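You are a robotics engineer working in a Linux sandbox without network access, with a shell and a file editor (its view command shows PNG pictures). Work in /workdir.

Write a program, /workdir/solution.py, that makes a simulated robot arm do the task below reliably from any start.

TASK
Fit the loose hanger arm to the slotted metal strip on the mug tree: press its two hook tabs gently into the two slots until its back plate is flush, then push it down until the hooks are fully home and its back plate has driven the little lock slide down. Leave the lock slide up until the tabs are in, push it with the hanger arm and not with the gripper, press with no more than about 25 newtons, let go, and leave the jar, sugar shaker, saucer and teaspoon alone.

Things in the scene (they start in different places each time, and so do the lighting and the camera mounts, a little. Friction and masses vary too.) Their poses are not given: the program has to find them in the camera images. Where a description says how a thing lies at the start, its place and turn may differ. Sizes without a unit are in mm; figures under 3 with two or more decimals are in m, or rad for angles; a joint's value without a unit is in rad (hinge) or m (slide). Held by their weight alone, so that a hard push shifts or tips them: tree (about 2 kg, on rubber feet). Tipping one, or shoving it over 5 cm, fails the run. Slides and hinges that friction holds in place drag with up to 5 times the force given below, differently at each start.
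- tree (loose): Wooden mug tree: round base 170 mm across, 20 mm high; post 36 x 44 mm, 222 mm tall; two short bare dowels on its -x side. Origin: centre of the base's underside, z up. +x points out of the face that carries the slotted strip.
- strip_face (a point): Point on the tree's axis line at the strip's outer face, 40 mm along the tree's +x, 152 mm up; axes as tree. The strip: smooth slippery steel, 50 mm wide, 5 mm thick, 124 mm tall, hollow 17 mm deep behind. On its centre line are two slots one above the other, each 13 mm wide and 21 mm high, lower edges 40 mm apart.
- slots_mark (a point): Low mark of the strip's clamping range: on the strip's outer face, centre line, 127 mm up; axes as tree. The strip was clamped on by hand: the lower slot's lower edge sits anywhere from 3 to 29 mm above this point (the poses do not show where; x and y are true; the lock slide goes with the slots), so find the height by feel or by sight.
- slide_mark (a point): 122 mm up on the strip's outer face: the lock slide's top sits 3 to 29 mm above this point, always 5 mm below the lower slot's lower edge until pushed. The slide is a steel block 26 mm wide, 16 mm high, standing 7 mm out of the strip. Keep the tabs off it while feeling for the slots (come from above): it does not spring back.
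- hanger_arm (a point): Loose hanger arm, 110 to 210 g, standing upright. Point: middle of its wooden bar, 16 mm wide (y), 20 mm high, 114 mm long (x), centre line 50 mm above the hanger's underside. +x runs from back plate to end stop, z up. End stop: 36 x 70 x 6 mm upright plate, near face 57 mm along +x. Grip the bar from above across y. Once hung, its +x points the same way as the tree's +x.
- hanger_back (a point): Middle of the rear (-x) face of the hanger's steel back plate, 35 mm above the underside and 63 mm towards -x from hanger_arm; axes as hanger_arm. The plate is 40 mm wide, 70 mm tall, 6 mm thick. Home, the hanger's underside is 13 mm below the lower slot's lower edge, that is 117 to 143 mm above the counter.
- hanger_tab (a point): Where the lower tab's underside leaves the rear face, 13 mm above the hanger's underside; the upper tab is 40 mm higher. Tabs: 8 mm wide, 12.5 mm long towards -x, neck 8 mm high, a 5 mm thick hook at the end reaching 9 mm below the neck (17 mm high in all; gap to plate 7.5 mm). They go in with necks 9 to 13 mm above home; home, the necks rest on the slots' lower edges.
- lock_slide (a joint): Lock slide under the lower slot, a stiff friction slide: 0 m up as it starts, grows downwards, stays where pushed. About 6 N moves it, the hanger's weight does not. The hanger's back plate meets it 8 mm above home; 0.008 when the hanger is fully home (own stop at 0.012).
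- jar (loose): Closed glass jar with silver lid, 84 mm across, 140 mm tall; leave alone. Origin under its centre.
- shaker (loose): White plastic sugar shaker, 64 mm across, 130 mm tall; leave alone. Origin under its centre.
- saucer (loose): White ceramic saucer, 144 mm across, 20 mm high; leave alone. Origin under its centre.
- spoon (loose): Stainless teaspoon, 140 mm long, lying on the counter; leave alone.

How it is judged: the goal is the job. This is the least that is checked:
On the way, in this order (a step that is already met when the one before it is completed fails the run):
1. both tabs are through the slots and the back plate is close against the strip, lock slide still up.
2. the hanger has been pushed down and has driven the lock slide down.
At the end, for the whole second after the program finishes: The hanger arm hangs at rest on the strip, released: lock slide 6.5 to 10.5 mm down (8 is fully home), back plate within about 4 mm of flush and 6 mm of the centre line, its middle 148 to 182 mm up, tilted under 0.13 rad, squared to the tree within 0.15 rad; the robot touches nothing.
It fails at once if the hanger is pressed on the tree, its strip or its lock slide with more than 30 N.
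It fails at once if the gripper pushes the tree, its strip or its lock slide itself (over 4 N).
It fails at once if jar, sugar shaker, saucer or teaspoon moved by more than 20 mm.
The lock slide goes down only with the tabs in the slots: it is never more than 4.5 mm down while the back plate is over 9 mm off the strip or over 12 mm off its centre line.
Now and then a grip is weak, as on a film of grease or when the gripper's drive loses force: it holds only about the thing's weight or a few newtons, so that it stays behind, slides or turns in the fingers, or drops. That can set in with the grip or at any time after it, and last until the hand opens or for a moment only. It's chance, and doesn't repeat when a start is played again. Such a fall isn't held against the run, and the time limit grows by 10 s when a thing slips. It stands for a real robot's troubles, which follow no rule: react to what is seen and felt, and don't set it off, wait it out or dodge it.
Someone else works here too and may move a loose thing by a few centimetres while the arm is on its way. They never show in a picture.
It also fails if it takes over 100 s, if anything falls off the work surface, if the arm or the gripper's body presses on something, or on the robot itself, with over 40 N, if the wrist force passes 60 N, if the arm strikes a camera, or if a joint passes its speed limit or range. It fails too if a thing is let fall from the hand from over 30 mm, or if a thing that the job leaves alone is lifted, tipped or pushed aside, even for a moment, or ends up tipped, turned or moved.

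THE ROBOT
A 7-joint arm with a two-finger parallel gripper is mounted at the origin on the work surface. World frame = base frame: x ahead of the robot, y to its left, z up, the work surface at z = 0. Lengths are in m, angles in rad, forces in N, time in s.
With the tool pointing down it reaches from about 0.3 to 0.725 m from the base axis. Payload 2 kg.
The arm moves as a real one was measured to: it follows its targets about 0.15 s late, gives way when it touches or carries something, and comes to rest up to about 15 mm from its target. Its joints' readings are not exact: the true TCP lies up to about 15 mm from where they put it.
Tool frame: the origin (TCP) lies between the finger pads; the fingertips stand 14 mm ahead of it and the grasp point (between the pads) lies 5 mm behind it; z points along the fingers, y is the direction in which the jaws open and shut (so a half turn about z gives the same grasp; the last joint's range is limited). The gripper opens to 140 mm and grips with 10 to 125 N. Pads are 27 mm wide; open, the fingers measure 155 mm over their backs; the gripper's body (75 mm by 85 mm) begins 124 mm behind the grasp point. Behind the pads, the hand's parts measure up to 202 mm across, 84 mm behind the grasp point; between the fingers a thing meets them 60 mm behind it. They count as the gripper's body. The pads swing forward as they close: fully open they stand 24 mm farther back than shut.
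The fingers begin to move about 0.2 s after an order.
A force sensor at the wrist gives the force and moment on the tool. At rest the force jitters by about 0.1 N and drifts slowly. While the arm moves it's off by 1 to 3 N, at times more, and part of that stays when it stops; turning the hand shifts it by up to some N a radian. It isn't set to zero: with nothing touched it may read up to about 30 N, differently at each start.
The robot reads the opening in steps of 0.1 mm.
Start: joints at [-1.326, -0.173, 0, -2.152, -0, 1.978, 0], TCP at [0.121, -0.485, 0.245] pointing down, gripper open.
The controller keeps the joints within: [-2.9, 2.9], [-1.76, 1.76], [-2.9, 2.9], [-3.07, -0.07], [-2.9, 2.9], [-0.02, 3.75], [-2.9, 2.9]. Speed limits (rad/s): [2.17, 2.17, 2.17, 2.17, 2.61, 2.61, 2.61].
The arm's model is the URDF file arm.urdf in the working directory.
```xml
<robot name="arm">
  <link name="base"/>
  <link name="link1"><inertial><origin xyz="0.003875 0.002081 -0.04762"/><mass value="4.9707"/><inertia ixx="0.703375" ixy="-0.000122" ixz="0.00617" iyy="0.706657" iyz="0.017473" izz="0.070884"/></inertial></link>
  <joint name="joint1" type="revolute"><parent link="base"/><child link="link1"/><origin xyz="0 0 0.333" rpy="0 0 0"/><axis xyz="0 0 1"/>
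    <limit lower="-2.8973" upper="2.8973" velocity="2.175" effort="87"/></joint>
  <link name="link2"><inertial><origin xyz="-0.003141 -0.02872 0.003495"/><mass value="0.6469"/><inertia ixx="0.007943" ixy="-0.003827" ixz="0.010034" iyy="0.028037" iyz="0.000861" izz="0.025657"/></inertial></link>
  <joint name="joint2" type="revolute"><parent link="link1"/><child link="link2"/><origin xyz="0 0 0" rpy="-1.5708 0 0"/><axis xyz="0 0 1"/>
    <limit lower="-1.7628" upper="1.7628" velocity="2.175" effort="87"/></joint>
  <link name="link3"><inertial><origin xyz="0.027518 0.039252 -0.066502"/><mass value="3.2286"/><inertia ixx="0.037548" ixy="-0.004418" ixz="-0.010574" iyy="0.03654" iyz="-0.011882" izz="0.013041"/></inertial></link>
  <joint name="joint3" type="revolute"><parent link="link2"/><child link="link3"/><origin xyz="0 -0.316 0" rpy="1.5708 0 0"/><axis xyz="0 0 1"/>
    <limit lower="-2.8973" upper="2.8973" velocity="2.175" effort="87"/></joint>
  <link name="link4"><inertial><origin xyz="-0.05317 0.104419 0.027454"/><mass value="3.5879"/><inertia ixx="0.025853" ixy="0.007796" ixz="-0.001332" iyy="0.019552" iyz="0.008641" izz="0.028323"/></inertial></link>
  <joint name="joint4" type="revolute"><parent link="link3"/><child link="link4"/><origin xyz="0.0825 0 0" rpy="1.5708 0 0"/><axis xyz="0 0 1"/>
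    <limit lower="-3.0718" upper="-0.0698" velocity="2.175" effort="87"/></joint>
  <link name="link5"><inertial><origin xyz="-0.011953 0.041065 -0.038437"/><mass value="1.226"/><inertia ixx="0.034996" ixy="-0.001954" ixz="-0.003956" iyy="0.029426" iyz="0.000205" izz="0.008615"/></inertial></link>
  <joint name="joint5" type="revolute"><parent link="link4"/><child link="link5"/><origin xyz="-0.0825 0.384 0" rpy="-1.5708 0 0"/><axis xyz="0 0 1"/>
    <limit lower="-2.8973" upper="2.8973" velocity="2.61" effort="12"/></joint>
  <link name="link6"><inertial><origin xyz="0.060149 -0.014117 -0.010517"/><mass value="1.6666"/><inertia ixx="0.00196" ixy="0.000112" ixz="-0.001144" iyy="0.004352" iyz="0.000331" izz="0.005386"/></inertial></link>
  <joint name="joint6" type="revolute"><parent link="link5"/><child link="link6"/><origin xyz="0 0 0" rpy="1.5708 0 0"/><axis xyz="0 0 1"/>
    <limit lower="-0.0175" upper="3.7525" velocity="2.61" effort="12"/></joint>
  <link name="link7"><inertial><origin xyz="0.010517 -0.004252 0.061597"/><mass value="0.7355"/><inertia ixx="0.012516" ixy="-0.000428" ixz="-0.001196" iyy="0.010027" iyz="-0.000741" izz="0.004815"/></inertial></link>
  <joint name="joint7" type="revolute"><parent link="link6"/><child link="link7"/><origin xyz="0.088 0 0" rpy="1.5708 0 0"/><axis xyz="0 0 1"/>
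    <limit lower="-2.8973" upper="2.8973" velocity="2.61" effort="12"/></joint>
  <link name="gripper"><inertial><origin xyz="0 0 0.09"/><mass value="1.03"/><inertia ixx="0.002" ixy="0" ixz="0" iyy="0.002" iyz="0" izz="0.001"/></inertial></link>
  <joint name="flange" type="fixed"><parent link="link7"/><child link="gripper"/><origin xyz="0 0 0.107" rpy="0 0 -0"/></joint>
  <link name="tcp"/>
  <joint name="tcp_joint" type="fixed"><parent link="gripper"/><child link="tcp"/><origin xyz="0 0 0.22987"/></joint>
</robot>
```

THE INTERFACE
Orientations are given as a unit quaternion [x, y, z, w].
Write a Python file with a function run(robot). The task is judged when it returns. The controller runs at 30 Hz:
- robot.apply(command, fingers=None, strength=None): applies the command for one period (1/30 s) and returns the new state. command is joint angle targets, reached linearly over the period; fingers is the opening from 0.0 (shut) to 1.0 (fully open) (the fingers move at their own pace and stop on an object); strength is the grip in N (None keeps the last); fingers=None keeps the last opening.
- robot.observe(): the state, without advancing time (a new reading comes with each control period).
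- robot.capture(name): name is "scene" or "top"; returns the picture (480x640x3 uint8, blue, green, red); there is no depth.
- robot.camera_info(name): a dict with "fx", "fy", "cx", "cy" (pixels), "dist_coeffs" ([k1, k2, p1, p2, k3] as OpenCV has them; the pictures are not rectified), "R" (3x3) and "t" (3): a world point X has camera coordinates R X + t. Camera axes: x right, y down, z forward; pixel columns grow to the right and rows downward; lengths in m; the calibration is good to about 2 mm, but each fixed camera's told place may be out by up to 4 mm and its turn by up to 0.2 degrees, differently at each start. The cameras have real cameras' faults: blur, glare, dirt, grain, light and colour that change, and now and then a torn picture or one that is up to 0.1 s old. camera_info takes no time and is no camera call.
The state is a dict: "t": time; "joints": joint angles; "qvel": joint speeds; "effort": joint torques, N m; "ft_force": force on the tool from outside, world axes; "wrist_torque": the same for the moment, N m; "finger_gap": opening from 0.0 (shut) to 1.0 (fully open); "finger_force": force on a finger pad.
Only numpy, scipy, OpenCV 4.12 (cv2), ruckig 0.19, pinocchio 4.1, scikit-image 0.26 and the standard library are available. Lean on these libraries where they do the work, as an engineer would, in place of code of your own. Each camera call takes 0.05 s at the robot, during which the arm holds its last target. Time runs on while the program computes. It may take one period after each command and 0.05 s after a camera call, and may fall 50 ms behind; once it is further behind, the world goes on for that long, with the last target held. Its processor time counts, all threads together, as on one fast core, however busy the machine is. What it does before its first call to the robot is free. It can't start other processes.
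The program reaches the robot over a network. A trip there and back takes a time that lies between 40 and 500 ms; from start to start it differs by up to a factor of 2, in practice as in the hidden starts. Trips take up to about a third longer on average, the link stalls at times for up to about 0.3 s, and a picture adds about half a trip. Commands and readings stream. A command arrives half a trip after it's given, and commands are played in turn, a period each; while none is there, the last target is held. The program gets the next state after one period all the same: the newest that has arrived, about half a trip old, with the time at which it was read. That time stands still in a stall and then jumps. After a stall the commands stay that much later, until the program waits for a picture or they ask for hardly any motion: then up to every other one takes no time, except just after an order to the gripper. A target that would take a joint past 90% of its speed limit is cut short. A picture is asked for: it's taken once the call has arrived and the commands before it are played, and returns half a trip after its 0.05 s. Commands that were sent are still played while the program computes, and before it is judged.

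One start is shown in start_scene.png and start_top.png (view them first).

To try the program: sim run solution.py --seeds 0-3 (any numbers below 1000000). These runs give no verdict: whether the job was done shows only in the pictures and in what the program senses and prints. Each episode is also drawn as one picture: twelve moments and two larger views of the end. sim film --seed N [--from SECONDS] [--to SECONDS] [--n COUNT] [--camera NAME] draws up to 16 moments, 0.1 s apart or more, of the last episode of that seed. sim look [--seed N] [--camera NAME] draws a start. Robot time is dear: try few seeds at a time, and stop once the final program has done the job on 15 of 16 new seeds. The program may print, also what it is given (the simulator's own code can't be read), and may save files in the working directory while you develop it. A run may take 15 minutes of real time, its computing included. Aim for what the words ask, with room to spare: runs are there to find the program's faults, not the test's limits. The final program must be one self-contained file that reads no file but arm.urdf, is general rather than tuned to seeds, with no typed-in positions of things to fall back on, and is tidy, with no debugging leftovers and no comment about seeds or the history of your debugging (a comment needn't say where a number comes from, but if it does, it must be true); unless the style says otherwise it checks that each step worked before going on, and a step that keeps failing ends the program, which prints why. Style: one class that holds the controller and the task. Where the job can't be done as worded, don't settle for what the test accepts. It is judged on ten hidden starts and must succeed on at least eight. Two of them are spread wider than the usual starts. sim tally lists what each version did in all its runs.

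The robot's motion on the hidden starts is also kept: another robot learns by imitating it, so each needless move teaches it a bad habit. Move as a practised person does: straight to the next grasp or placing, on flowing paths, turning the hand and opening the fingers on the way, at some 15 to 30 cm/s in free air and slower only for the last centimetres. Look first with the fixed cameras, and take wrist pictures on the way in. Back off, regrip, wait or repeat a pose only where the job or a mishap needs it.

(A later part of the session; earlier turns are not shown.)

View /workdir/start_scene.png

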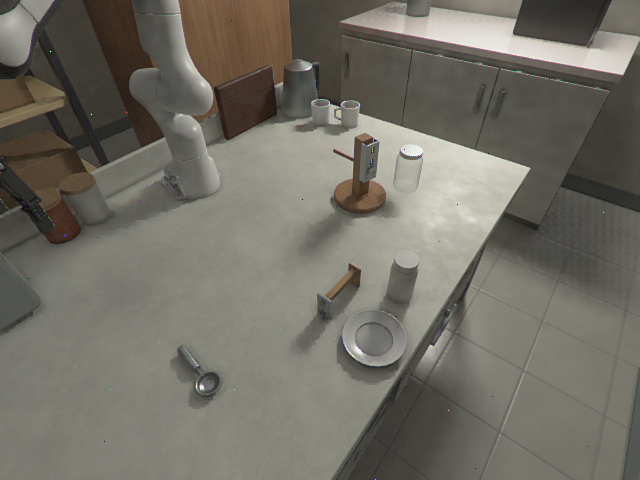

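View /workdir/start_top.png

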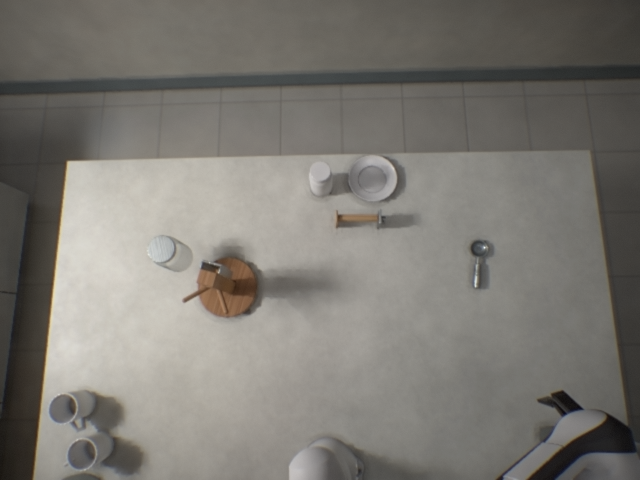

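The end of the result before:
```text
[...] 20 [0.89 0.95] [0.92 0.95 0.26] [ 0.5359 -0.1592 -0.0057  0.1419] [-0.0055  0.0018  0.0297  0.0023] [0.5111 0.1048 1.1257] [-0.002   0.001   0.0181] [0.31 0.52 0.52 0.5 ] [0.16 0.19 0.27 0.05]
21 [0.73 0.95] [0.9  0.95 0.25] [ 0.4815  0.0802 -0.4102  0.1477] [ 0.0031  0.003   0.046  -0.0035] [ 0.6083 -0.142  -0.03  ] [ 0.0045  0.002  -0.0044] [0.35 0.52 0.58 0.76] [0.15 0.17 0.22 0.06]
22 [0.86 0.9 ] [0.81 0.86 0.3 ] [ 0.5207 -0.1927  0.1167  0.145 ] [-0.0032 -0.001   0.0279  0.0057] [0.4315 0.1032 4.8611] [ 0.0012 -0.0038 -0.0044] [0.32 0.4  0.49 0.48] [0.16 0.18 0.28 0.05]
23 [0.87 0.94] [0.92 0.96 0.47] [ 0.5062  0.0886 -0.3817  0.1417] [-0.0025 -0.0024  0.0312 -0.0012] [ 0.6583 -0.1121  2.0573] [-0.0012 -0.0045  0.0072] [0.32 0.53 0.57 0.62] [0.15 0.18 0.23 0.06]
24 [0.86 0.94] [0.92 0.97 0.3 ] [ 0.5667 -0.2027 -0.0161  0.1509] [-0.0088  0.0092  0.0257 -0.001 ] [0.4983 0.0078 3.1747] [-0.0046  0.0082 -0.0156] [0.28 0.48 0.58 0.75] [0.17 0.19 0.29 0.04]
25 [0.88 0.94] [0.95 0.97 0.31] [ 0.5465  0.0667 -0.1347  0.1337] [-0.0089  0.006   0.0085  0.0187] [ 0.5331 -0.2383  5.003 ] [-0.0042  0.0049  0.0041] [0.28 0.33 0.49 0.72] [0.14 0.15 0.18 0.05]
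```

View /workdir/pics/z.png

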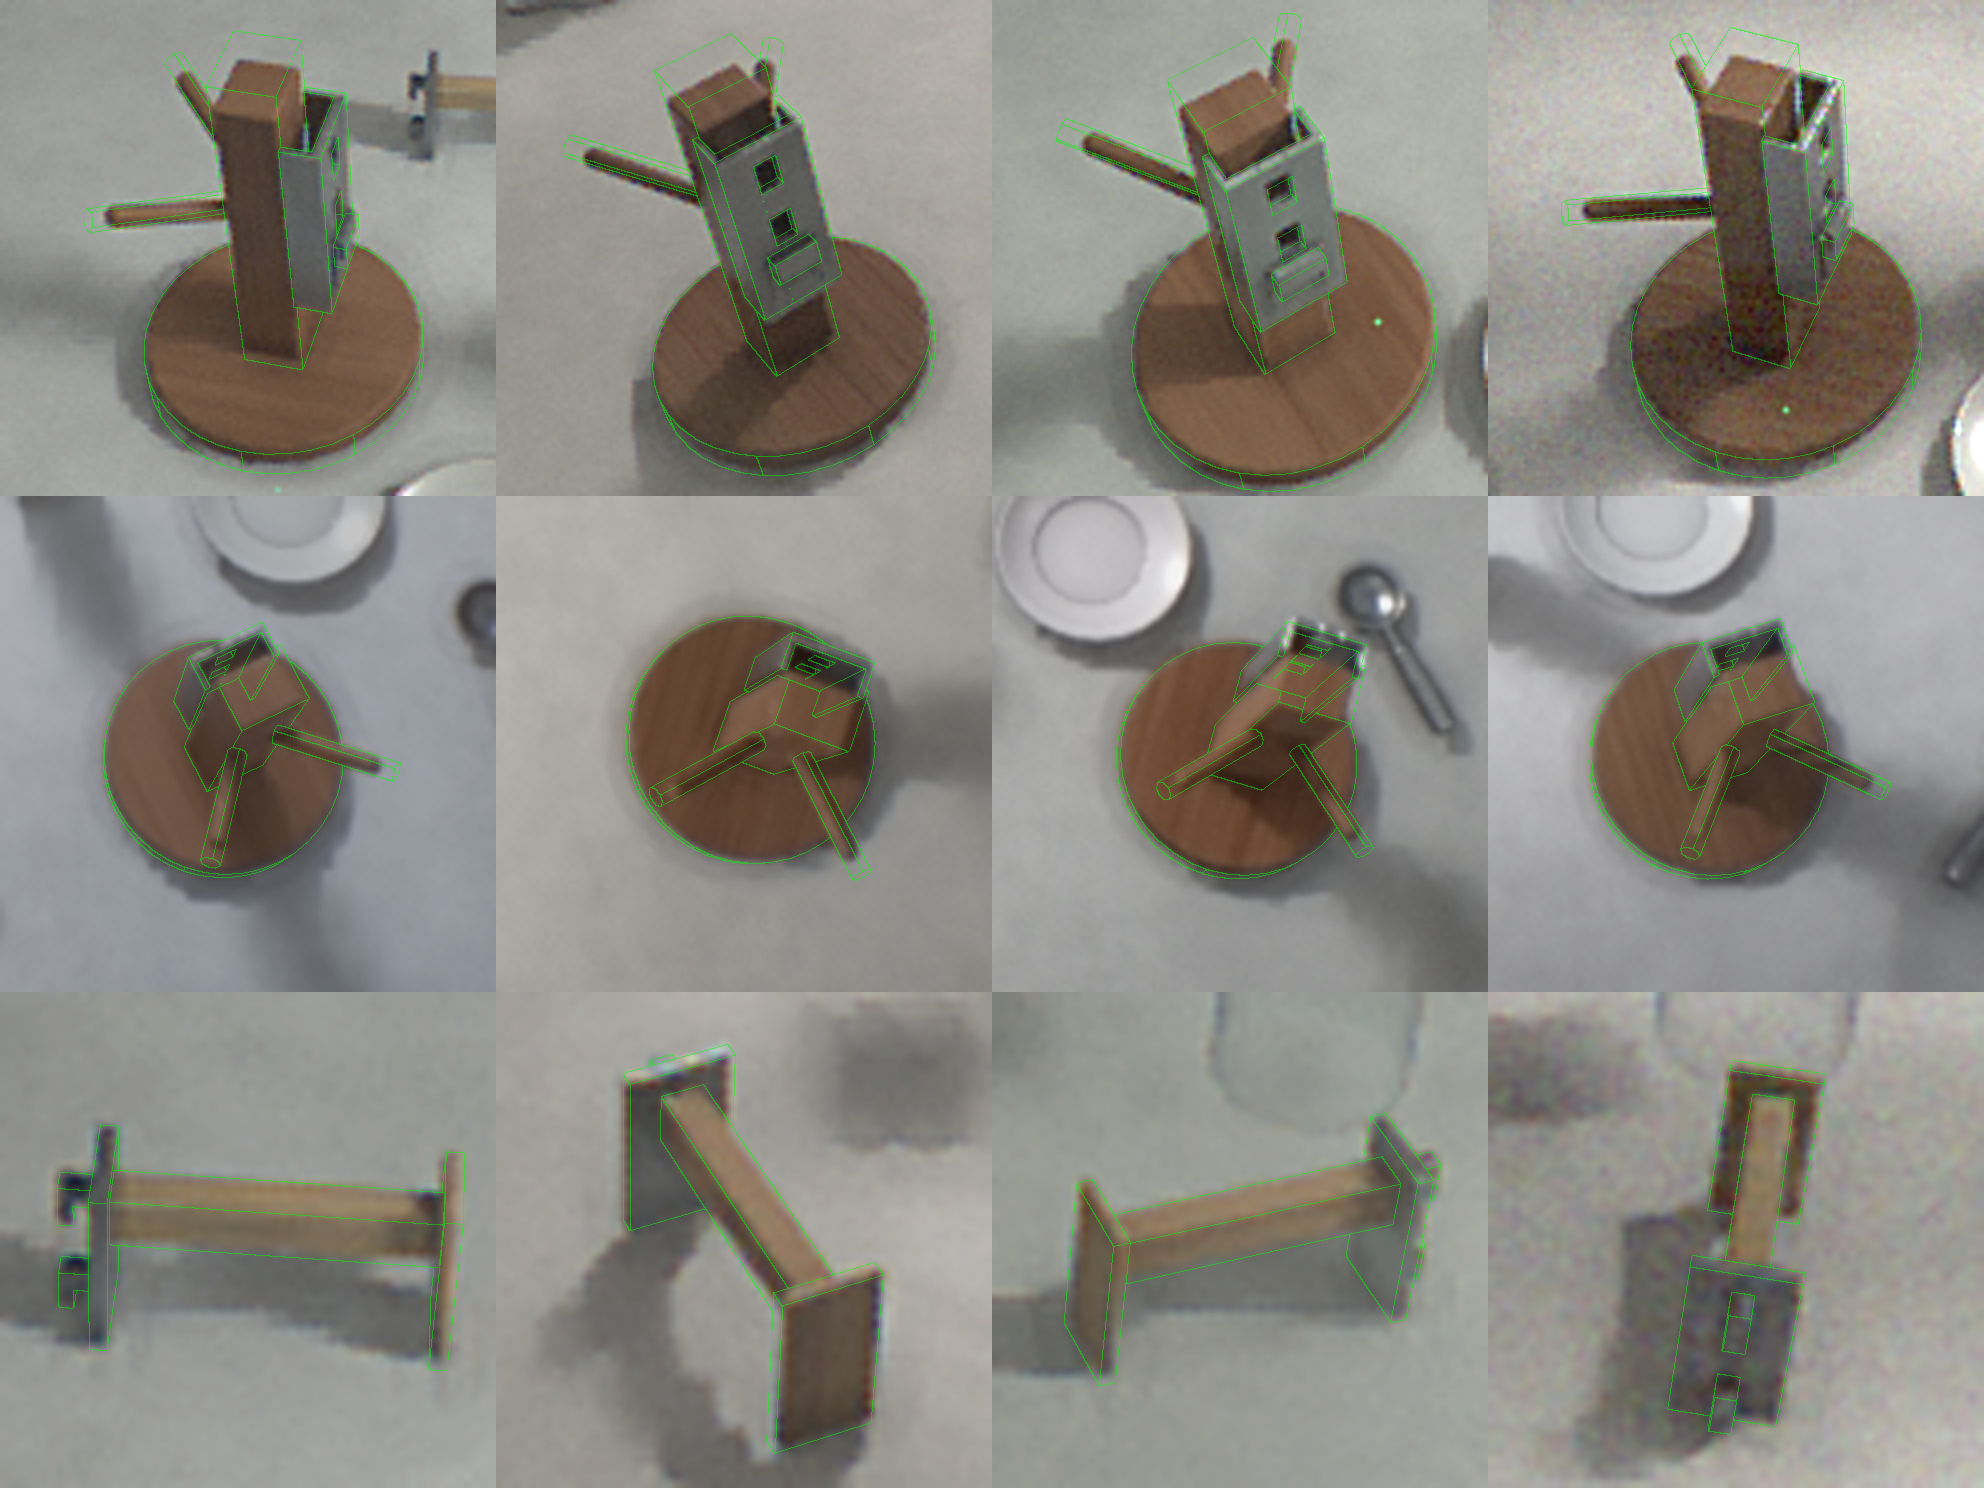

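```bash
cd /workdir; python3 - <<'EOF'
s=open('dev/vis.py').read()
s=s.replace("post=242","post=222").replace("dow=[-18,-14,150,-75,-65,175,-18,14,150,-75,65,175],r=6","dow=[-18,-14,150,-68,-58,170,-18,14,150,-68,58,170],r=5")
s=s.replace("""    b=[(TRUNK,T),(STRIP,S)]
    return b""","""    b=[(TRUNK,T),(STRIP,S)]
    return [(BASE,T)]+(b if (view['eye']-T[:3,3])@T[:3,0]>0.018 else b[::-1])""")
s=s.replace("f=rod('wood base',(0,0,0),(0,0,20),85,40,(1e5,0,0),8)+box(","f=box(").replace("HANGER=hanger_shape();","BASE=solid(rod('wood base',(0,0,0),(0,0,20),85,40,(0,0,0),8)); HANGER=hanger_shape();")
open('dev/vis.py','w').write(s)
EOF
cat > dev/t2.py <<'EOF'
import sys; sys.path.insert(0,'/workdir/dev')
from vis import *
from multiprocessing import Pool
np.set_printoptions(precision=2,suppress=True,linewidth=200)
res=json.load(open('/workdir/dev/res.json'))
def one(s):
    views=load(s); a,b=np.array(res[str(s)][0]),np.array(res[str(s)][1])
    def scene(p,v):
        t=p[:4].copy()
        if v is views[1]: t[:2]+=p[4:6]
        g=dict(top=p[6],bot=p[7],wall=p[8],post=p[9],r=p[10],dow=[-18,-p[11],p[12],p[13],-p[14],p[15],-18,p[16],p[17],p[18],p[19],p[20]])
        return tree_bodies(t,v,trunk_shape(g),strip_shape(g))
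    p=np.r_[a,(b-a)[:2],76,-48,3,222,5,14,150,-68,58,170,14,150,-68,58,170]
    p,C,q=fit(views,scene,p,[.01,.01,.3,.015,.01,.01]+[5]*15,[.001,.001,.02,.0015,.001,.001]+[1.]*15,[2,2,1,1,1,0,0,0])
    return np.r_[p[6:],q]
with Pool(4) as P: R=np.array(P.map(one,range(26)))
print(R); print(np.median(R,0)); print(R.std(0))
EOF
OMP_NUM_THREADS=1 python3 dev/t2.py
```

```text
[[ 74.36 -50.15   3.   222.36   5.84  14.69 143.53 -69.06  57.41 169.24  13.18 147.4  -70.16  57.84 170.27   0.48   0.58]
 [ 71.78 -49.83   2.94 219.61   5.16  14.96 141.27 -66.47  57.74 167.63  14.61 143.06 -67.82  53.74 168.87   0.51   0.66]
 [ 70.66 -52.26   5.29 221.09   5.57  15.81 144.24 -67.08  58.12 169.95  12.81 149.36 -68.31  55.77 168.18   0.53   0.56]
 [ 73.25 -58.5    1.69 219.26   5.5   15.03 142.97 -67.32  56.33 169.49  15.91 149.52 -68.22  57.67 164.22   0.45   0.56]
 [ 71.53 -51.97   2.19 222.09   5.53  14.36 144.29 -67.79  56.13 170.88  13.35 148.89 -67.13  57.39 171.34   0.55   0.65]
 [ 72.12 -51.15   3.9  219.95   5.11  19.96 148.54 -68.35  56.41 166.56  14.82 150.16 -66.78  55.85 167.42   0.38   0.5 ]
 [ 71.57 -51.07   1.98 222.06   5.64  14.17 144.13 -71.28  55.81 170.39  14.58 148.12 -65.94  58.45 170.94   0.45   0.61]
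 [ 71.03 -52.98   3.87 220.54   5.73  15.3  143.32 -66.08  57.24 170.14  14.31 153.54 -67.68  54.55 166.26   0.54   0.67]
 [ 74.45 -47.59   3.66 222.86   5.01  12.73 144.03 -69.87  52.65 170.7   15.73 147.58 -63.11  60.92 167.75   0.53   0.55]
 [ 73.78 -48.99   2.34 219.66   6.16  17.84 146.42 -67.78  59.03 168.51  15.35 150.06 -68.85  55.54 165.68   0.47   0.58]
 [ 71.8  -51.28   2.96 222.11   5.38  15.94 145.29 -66.81  57.87 171.03  12.98 149.95 -67.28  55.61 171.36   0.54   0.61]
 [ 73.71 -49.39   3.43 220.44   5.33  13.65 141.08 -67.98  55.36 169.92  12.85 149.35 -65.9   58.45 169.33   0.46   0.62]
 [ 71.79 -50.49   3.26 222.64   4.94  20.43 153.89 -67.89  56.72 169.11  16.39 148.78 -68.86  55.61 168.88   0.53   0.52]
 [ 71.81 -51.89   3.4  220.78   6.26  16.91 147.38 -65.84  56.43 171.14  14.33 150.04 -68.01  53.51 166.6    0.57   0.5 ]
 [ 74.79 -46.62   2.75 221.44   4.91  15.98 143.15 -68.29  56.56 169.65  16.01 144.29 -67.94  57.51 168.02   0.41   0.63]
 [ 71.7  -51.78   3.04 221.04   5.64  18.49 146.84 -65.42  58.59 170.86  13.16 148.36 -67.63  55.75 170.45   0.54   0.66]
 [ 71.79 -49.68   2.2  220.26   6.31  20.61 150.47 -70.04  54.95 166.04  13.76 146.98 -68.84  56.76 164.12   0.5    0.57]
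 [ 71.16 -51.12   1.43 221.86   5.66  15.3  140.86 -69.5   57.09 166.97  12.75 149.85 -65.44  57.27 163.39   0.38   0.68]
 [ 71.15 -51.47   2.21 221.53   4.76  14.89 143.19 -66.55  57.41 170.07  14.91 148.43 -67.75  55.23 168.28   0.51   0.68]
 [ 77.85 -53.91   0.66 220.29   5.86  15.16 143.96 -66.22  57.19 170.22  14.11 147.78 -66.63  56.83 166.69   0.52   0.57]
 [ 74.43 -48.88   3.21 221.42   5.69  15.12 146.03 -66.7   55.59 171.76  13.79 148.43 -65.73  56.7  168.65   0.47   0.65]
 [ 71.25 -51.84   2.83 222.94   5.21  16.28 144.49 -67.33  58.83 171.19  12.38 146.8  -68.35  56.09 168.94   0.56   0.64]
 [ 73.47 -49.48   2.84 219.56   5.59  15.81 144.1  -67.01  56.87 168.73  14.65 147.42 -66.84  55.18 167.28   0.46   0.63]
 [ 73.15 -50.34   1.91 220.98   5.47  16.16 144.35 -67.68  57.53 169.48  12.85 148.49 -67.73  56.65 170.16   0.48   0.63]
 [ 74.35 -47.81   3.58 221.91   5.54  15.81 147.7  -67.    55.12 172.2   16.63 151.64 -65.8   56.2  168.87   0.45   0.66]
 [ 73.38 -47.63   2.24 220.74   4.28  19.64 145.99 -68.17  56.48 167.85  12.61 148.66 -66.88  57.03 167.14   0.44   0.49]]
[ 71.97 -50.78   2.89 221.07   5.53  15.81 144.27 -67.5   56.8  169.94  14.21 148.58 -67.66  56.42 168.23   0.49   0.61]
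[1.62 2.33 0.92 1.05 0.46 2.05 2.84 1.37 1.34 1.55 1.24 2.02 1.4  1.53 2.12 0.05 0.06]
```

```bash
cd /workdir; sed -i 's/^G=dict.*/G=dict(top=73,bot=-51,dow=[-18,-15,146,-67.5,-56.5,169,-18,15,146,-67.5,56.5,169],r=5.5,wall=3,post=222)/' dev/vis.py
OMP_NUM_THREADS=1 python3 dev/t1.py | cut -c1-170 | head -30
cat > dev/exp1.py <<'EOF'
import sys; sys.path.insert(0,'/workdir/dev')
from vis import *
import pinocchio as pin, pickle
np.set_printoptions(precision=4,suppress=True,linewidth=200)
M=pin.buildModelFromUrdf('arm.urdf'); D=M.createData(); F=M.getFrameId('tcp')
DOWN=np.diag([1.,-1,-1])
def fk(q):
    pin.framesForwardKinematics(M,D,np.array(q)); return D.oMf[F].homogeneous.copy()
def ik(T,q):
    q=q.copy()
    for _ in range(6):
        C=fk(q); e=np.r_[T[:3,3]-C[:3,3],pin.log3(T[:3,:3]@C[:3,:3].T)]
        J=pin.computeFrameJacobian(M,D,q,F,pin.LOCAL_WORLD_ALIGNED); Ji=np.linalg.pinv(J)
        n=np.zeros(7); n[2]=-.1*q[2]
        q+=Ji@e+(np.eye(7)-Ji@J)@n
    return q
def run(robot):
    info={c:robot.camera_info(c) for c in('scene','top')}
    log=[];pics=[]
    S=dict(s=robot.observe()); S['q']=np.array(S['s']['joints'])
    def snap(name,cams=('scene','top')):
        for c in cams:
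            im=robot.capture(c); pics.append((name,c,im,robot.observe()))
    snap('start'); views=[make_view(info[c],im) for _,c,im,_ in pics]
    trees,_=find_tree(views); hs,_=find_hanger(views,trees)
    t=fit(views[:1],tree_bodies,trees[0],[.01,.01,.3,.015],[.001,.001,.02,.0015],[2,2,1,1,0,0])[0]
    h=fit(views[:1],hanger_bodies,hs[0],[.01,.01,.3],[.001,.001,.02],[1,1,.5,0,0])[0]
    h[2]=(h[2]+np.pi)%(2*np.pi)-np.pi
    T=fk(S['q']); print(T,t,h)
    S['x']=np.r_[T[:3,3],np.arctan2(T[1,0],T[0,0])]; S['ph']=''
    def send(x,**k):
        S['x']=x; S['q']=ik(pose(rz(x[3])@DOWN,x[:3]),S['q']); S['s']=robot.apply(S['q'],**k); log.append((S['ph'],x.copy(),S['q'].copy(),S['s']))
    def move(x,dur,**k):
        x0=S['x'].copy(); x=np.array(x,float); n=int(dur*30)
        for i in range(1,n+1):
            u=i/n; send(x0+(x-x0)*u**3*(10-15*u+6*u*u),**k)
    def ramp(d,dur):
        x0=S['x'].copy(); n=int(dur*30)
        for i in range(1,n+1): send(x0+np.r_[d,0]*i/n)
    def hold(dur,**k): move(S['x'],dur,**k)
    g=h[:2]-.02*np.array([np.cos(h[2]),np.sin(h[2])])
    S['ph']='approach'; move([*g,.2,h[2]],3,fingers=.5); move([*g,.11,h[2]],1); hold(1); snap('hover')
    S['ph']='down'; move([*g,.05,h[2]],1); hold(.7); snap('low',('scene',))
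    S['ph']='close'; hold(1.5,fingers=0,strength=80); snap('closed',('scene',))
    S['ph']='lift'; move([*g,.32,h[2]],1.5)
    f=t[:2]+(.04+.043+.04)*np.array([np.cos(t[2]),np.sin(t[2])])
    move([*f,.32,t[2]],2); move([*f,t[3]+.055,t[2]],1.2); hold(1); snap('front')
    for a in range(3):
        S['ph']='ramp%d'%a
        d=np.eye(3)[a]*.015; ramp(d,1.2); hold(.5); snap('ramp',('scene',)); ramp(-d,1.2); hold(.5)
    snap('front2',('scene',))
    S['ph']='touch'; f0=S['s']['ft_force'].copy(); n=np.r_[np.cos(t[2]),np.sin(t[2]),0]
    for i in range(200):
        send(S['x']-np.r_[n,0]*.012/30)
        if (S['s']['ft_force']-f0)@n>8: break
    hold(1); snap('touch'); ramp(n*.03,1)
    pickle.dump(dict(info=info,log=log,pics=pics,t=t,h=h),open('data/e1_%d.pkl'%int(t[0]*1000),'wb'))
EOF
sim run dev/exp1.py --seeds 1-1; ls data/*.pkl; python3 -c "import matplotlib"
```

```text
0 [0.9  0.87] [0.92 0.98 0.25] [ 0.5047  0.0739 -0.4586  0.1549] [ 0.0062 -0.0024  0.0098  0.0032] [ 0.535  -0.1963  1.4496] [0.0073 0.0015 0.015 ] [0.47 0.57 0.49 0.68] 
1 [0.94 0.97] [0.93 0.96 0.14] [ 0.5489 -0.1477  0.404   0.1327] [-0.0078  0.0108  0.0083  0.0042] [0.5637 0.0888 0.5237] [-0.009   0.0075  0.0078] [0.49 0.67 0.51 0.64] 
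2 [0.93 0.96] [0.96 0.97 0.39] [ 0.5196  0.0973 -0.3854  0.1487] [0.0029 0.0001 0.0189 0.0007] [ 0.6419 -0.1228  1.837 ] [ 0.0046 -0.0018  0.0338] [0.5  0.57 0.6  0.63] [
3 [0.89 0.97] [0.89 0.94 0.35] [ 0.5264 -0.1195  0.0612  0.1344] [-0.0022 -0.0011  0.0089  0.0035] [0.4306 0.1303 2.498 ] [-0.0014  0.0023 -0.0023] [0.44 0.56 0.57 0.66] 
4 [0.93 0.94] [0.91 0.96 0.21] [ 0.4585  0.2451 -0.408   0.1459] [ 0.0001 -0.0044  0.012   0.0082] [ 0.5851 -0.0854  0.3802] [-0.0002 -0.0036 -0.0049] [0.56 0.66 0.51 0.6
5 [0.89 0.97] [0.83 0.93 0.12] [ 0.5479 -0.2092 -0.1992  0.1576] [-0.0043  0.0026 -0.0001 -0.0057] [0.4439 0.2458 3.4907] [-0.0012 -0.0011 -0.0307] [0.36 0.48 0.53 0.47] 
6 [0.86 0.95] [0.91 0.96 0.39] [ 0.4875  0.1325 -0.1098  0.1346] [-0.0037 -0.0016 -0.0116 -0.0017] [ 0.5316 -0.1762  2.2106] [-0.0011 -0.0062  0.0015] [0.44 0.6  0.48 0.5
7 [0.93 0.96] [0.89 0.97 0.32] [ 0.4358 -0.2149 -0.2556  0.143 ] [-0.002  -0.0011  0.0108  0.0014] [0.583  0.0915 5.6848] [-0.0003 -0.0025  0.0407] [0.51 0.67 0.58 0.7 ] 
8 [0.91 0.96] [0.95 0.96 0.34] [0.4874 0.2317 0.2537 0.1438] [-0.0094  0.0066 -0.0004  0.0046] [ 0.5371 -0.2845  5.1444] [-0.0082  0.0008 -0.0168] [0.5  0.53 0.49 0.58] [
9 [0.93 0.96] [0.94 0.96 0.4 ] [ 0.3953 -0.2154  0.247   0.1412] [ 0.0055  0.0001  0.0007 -0.0006] [0.6211 0.0286 5.7367] [ 0.0081 -0.0016 -0.0151] [0.42 0.58 0.58 0.69] 
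10 [0.92 0.96] [0.92 0.97 0.13] [ 0.4484  0.0715 -0.3357  0.1562] [-0.0036 -0.0025  0.0205  0.0019] [ 0.5131 -0.1674  0.6494] [-0.0025 -0.0025 -0.0207] [0.53 0.61 0.49 0.
11 [0.95 0.89] [0.95 0.96 0.26] [ 0.57    0.1183 -0.4315  0.1466] [-0.0042  0.0031 -0.0023  0.0072] [ 0.5112 -0.2045  3.1948] [-0.0041  0.0021  0.002 ] [0.45 0.62 0.58 0.
12 [0.93 0.96] [0.94 0.96 0.23] [ 0.5937 -0.2792 -0.293   0.1555] [-0.0072  0.0052  0.0019 -0.0028] [0.58   0.2199 4.1243] [-0.0054  0.0068 -0.0118] [0.51 0.51 0.46 0.53]
13 [0.92 0.96] [0.93 0.96 0.24] [ 0.4768 -0.2331 -0.2239  0.1572] [ 0.0012  0.0018  0.0162 -0.0015] [ 0.579   0.1995 -0.0946] [0.0046 0.002  0.0041] [0.55 0.5  0.55 0.65]
14 [0.9  0.96] [0.89 0.93 0.45] [ 0.6003 -0.1969  0.3234  0.1466] [-0.0031  0.0028  0.0011 -0.0034] [0.6246 0.2609 1.989 ] [ 0.001  -0.0014  0.0053] [0.38 0.63 0.54 0.64]
15 [0.92 0.96] [0.93 0.97 0.1 ] [ 0.4502  0.0981 -0.4226  0.1563] [-0.0047  0.0035  0.0005  0.0083] [ 0.4877 -0.2437  3.9761] [-0.0022  0.004   0.0005] [0.52 0.67 0.5  0.
16 [0.92 0.97] [0.9  0.95 0.23] [ 0.5667 -0.1359 -0.1535  0.1523] [-0.0086 -0.0033  0.0157 -0.0052] [0.6776 0.212  0.5112] [-0.0088 -0.0073  0.017 ] [0.46 0.56 0.53 0.63]
17 [0.83 0.97] [0.93 0.97 0.44] [ 0.624   0.1278 -0.0984  0.1288] [-0.0071  0.0046 -0.0197  0.0003] [ 0.52   -0.1279  5.6467] [-0.0068  0.0071  0.0062] [0.34 0.67 0.6  0.
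18 [0.94 0.97] [0.92 0.93 0.4 ] [ 0.6135 -0.2013 -0.3922  0.1364] [-0.0065  0.0034  0.0205  0.0008] [0.5301 0.2543 5.8565] [-0.0044 -0.0002  0.0171] [0.49 0.68 0.53 0.67]
19 [0.92 0.96] [0.93 0.95 0.45] [ 0.4831 -0.1015 -0.4095  0.155 ] [0.0025 0.0032 0.0178 0.0029] [0.4507 0.1114 1.9382] [ 0.0035 -0.0007  0.021 ] [0.54 0.58 0.57 0.55] [0.
20 [0.93 0.97] [0.92 0.95 0.26] [ 0.535  -0.1588  0.0035  0.1434] [-0.0041  0.0011  0.0242 -0.0001] [0.5111 0.1048 1.1257] [-0.002   0.001   0.0181] [0.47 0.65 0.52 0.5 ]
21 [0.76 0.96] [0.9  0.95 0.25] [ 0.48    0.0816 -0.3873  0.1488] [ 0.0047  0.0017  0.0183 -0.0012] [ 0.6083 -0.142  -0.03  ] [ 0.0045  0.002  -0.0044] [0.54 0.64 0.58 0.
22 [0.9  0.92] [0.81 0.86 0.3 ] [ 0.5196 -0.1921  0.1221  0.1465] [-0.0023 -0.0019  0.012   0.0001] [0.4315 0.1032 4.8611] [ 0.0012 -0.0038 -0.0044] [0.44 0.62 0.49 0.48]
23 [0.9  0.95] [0.92 0.96 0.47] [ 0.505   0.0896 -0.3651  0.1431] [-0.0012 -0.0034  0.0126 -0.0005] [ 0.6583 -0.1121  2.0573] [-0.0012 -0.0045  0.0072] [0.47 0.63 0.57 0.
24 [0.9  0.97] [0.92 0.97 0.3 ] [ 0.5666 -0.2027 -0.0161  0.1537] [-0.008   0.0086  0.0248 -0.0069] [0.4983 0.0078 3.1747] [-0.0046  0.0082 -0.0156] [0.44 0.64 0.58 0.75]
25 [0.91 0.97] [0.95 0.97 0.31] [ 0.5462  0.067  -0.128   0.1361] [-0.008   0.0063  0.0083  0.0048] [ 0.5331 -0.2383  5.003 ] [-0.0042  0.0049  0.0041] [0.41 0.5  0.49 0.
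seed 1: ran (37.66 s, 0.37 s of it while the program computed)
  peaks (forces smoothed over 0.04 s; joint_speed as a share of its limit): {'wrist_N': 5.28, 'joint_speed': 0.5}
  printed:
    [[ 0.2424 -0.9702 -0.0001  0.1212]
     [-0.9702 -0.2424  0.0005 -0.485 ]
     [-0.0005 -0.     -1.      0.2449]
     [ 0.      0.      0.      1.    ]] [ 0.5489 -0.1477  0.404   0.1327] [0.5637 0.0888 0.5237]
seed 1 drawn, picture: /workdir/pics/film_27_1.png
1 run
data/e1_548.pkl
Traceback (most recent call last):
  File "<string>", line 1, in <module>
    import matplotlib
ModuleNotFoundError: No module named 'matplotlib'
```

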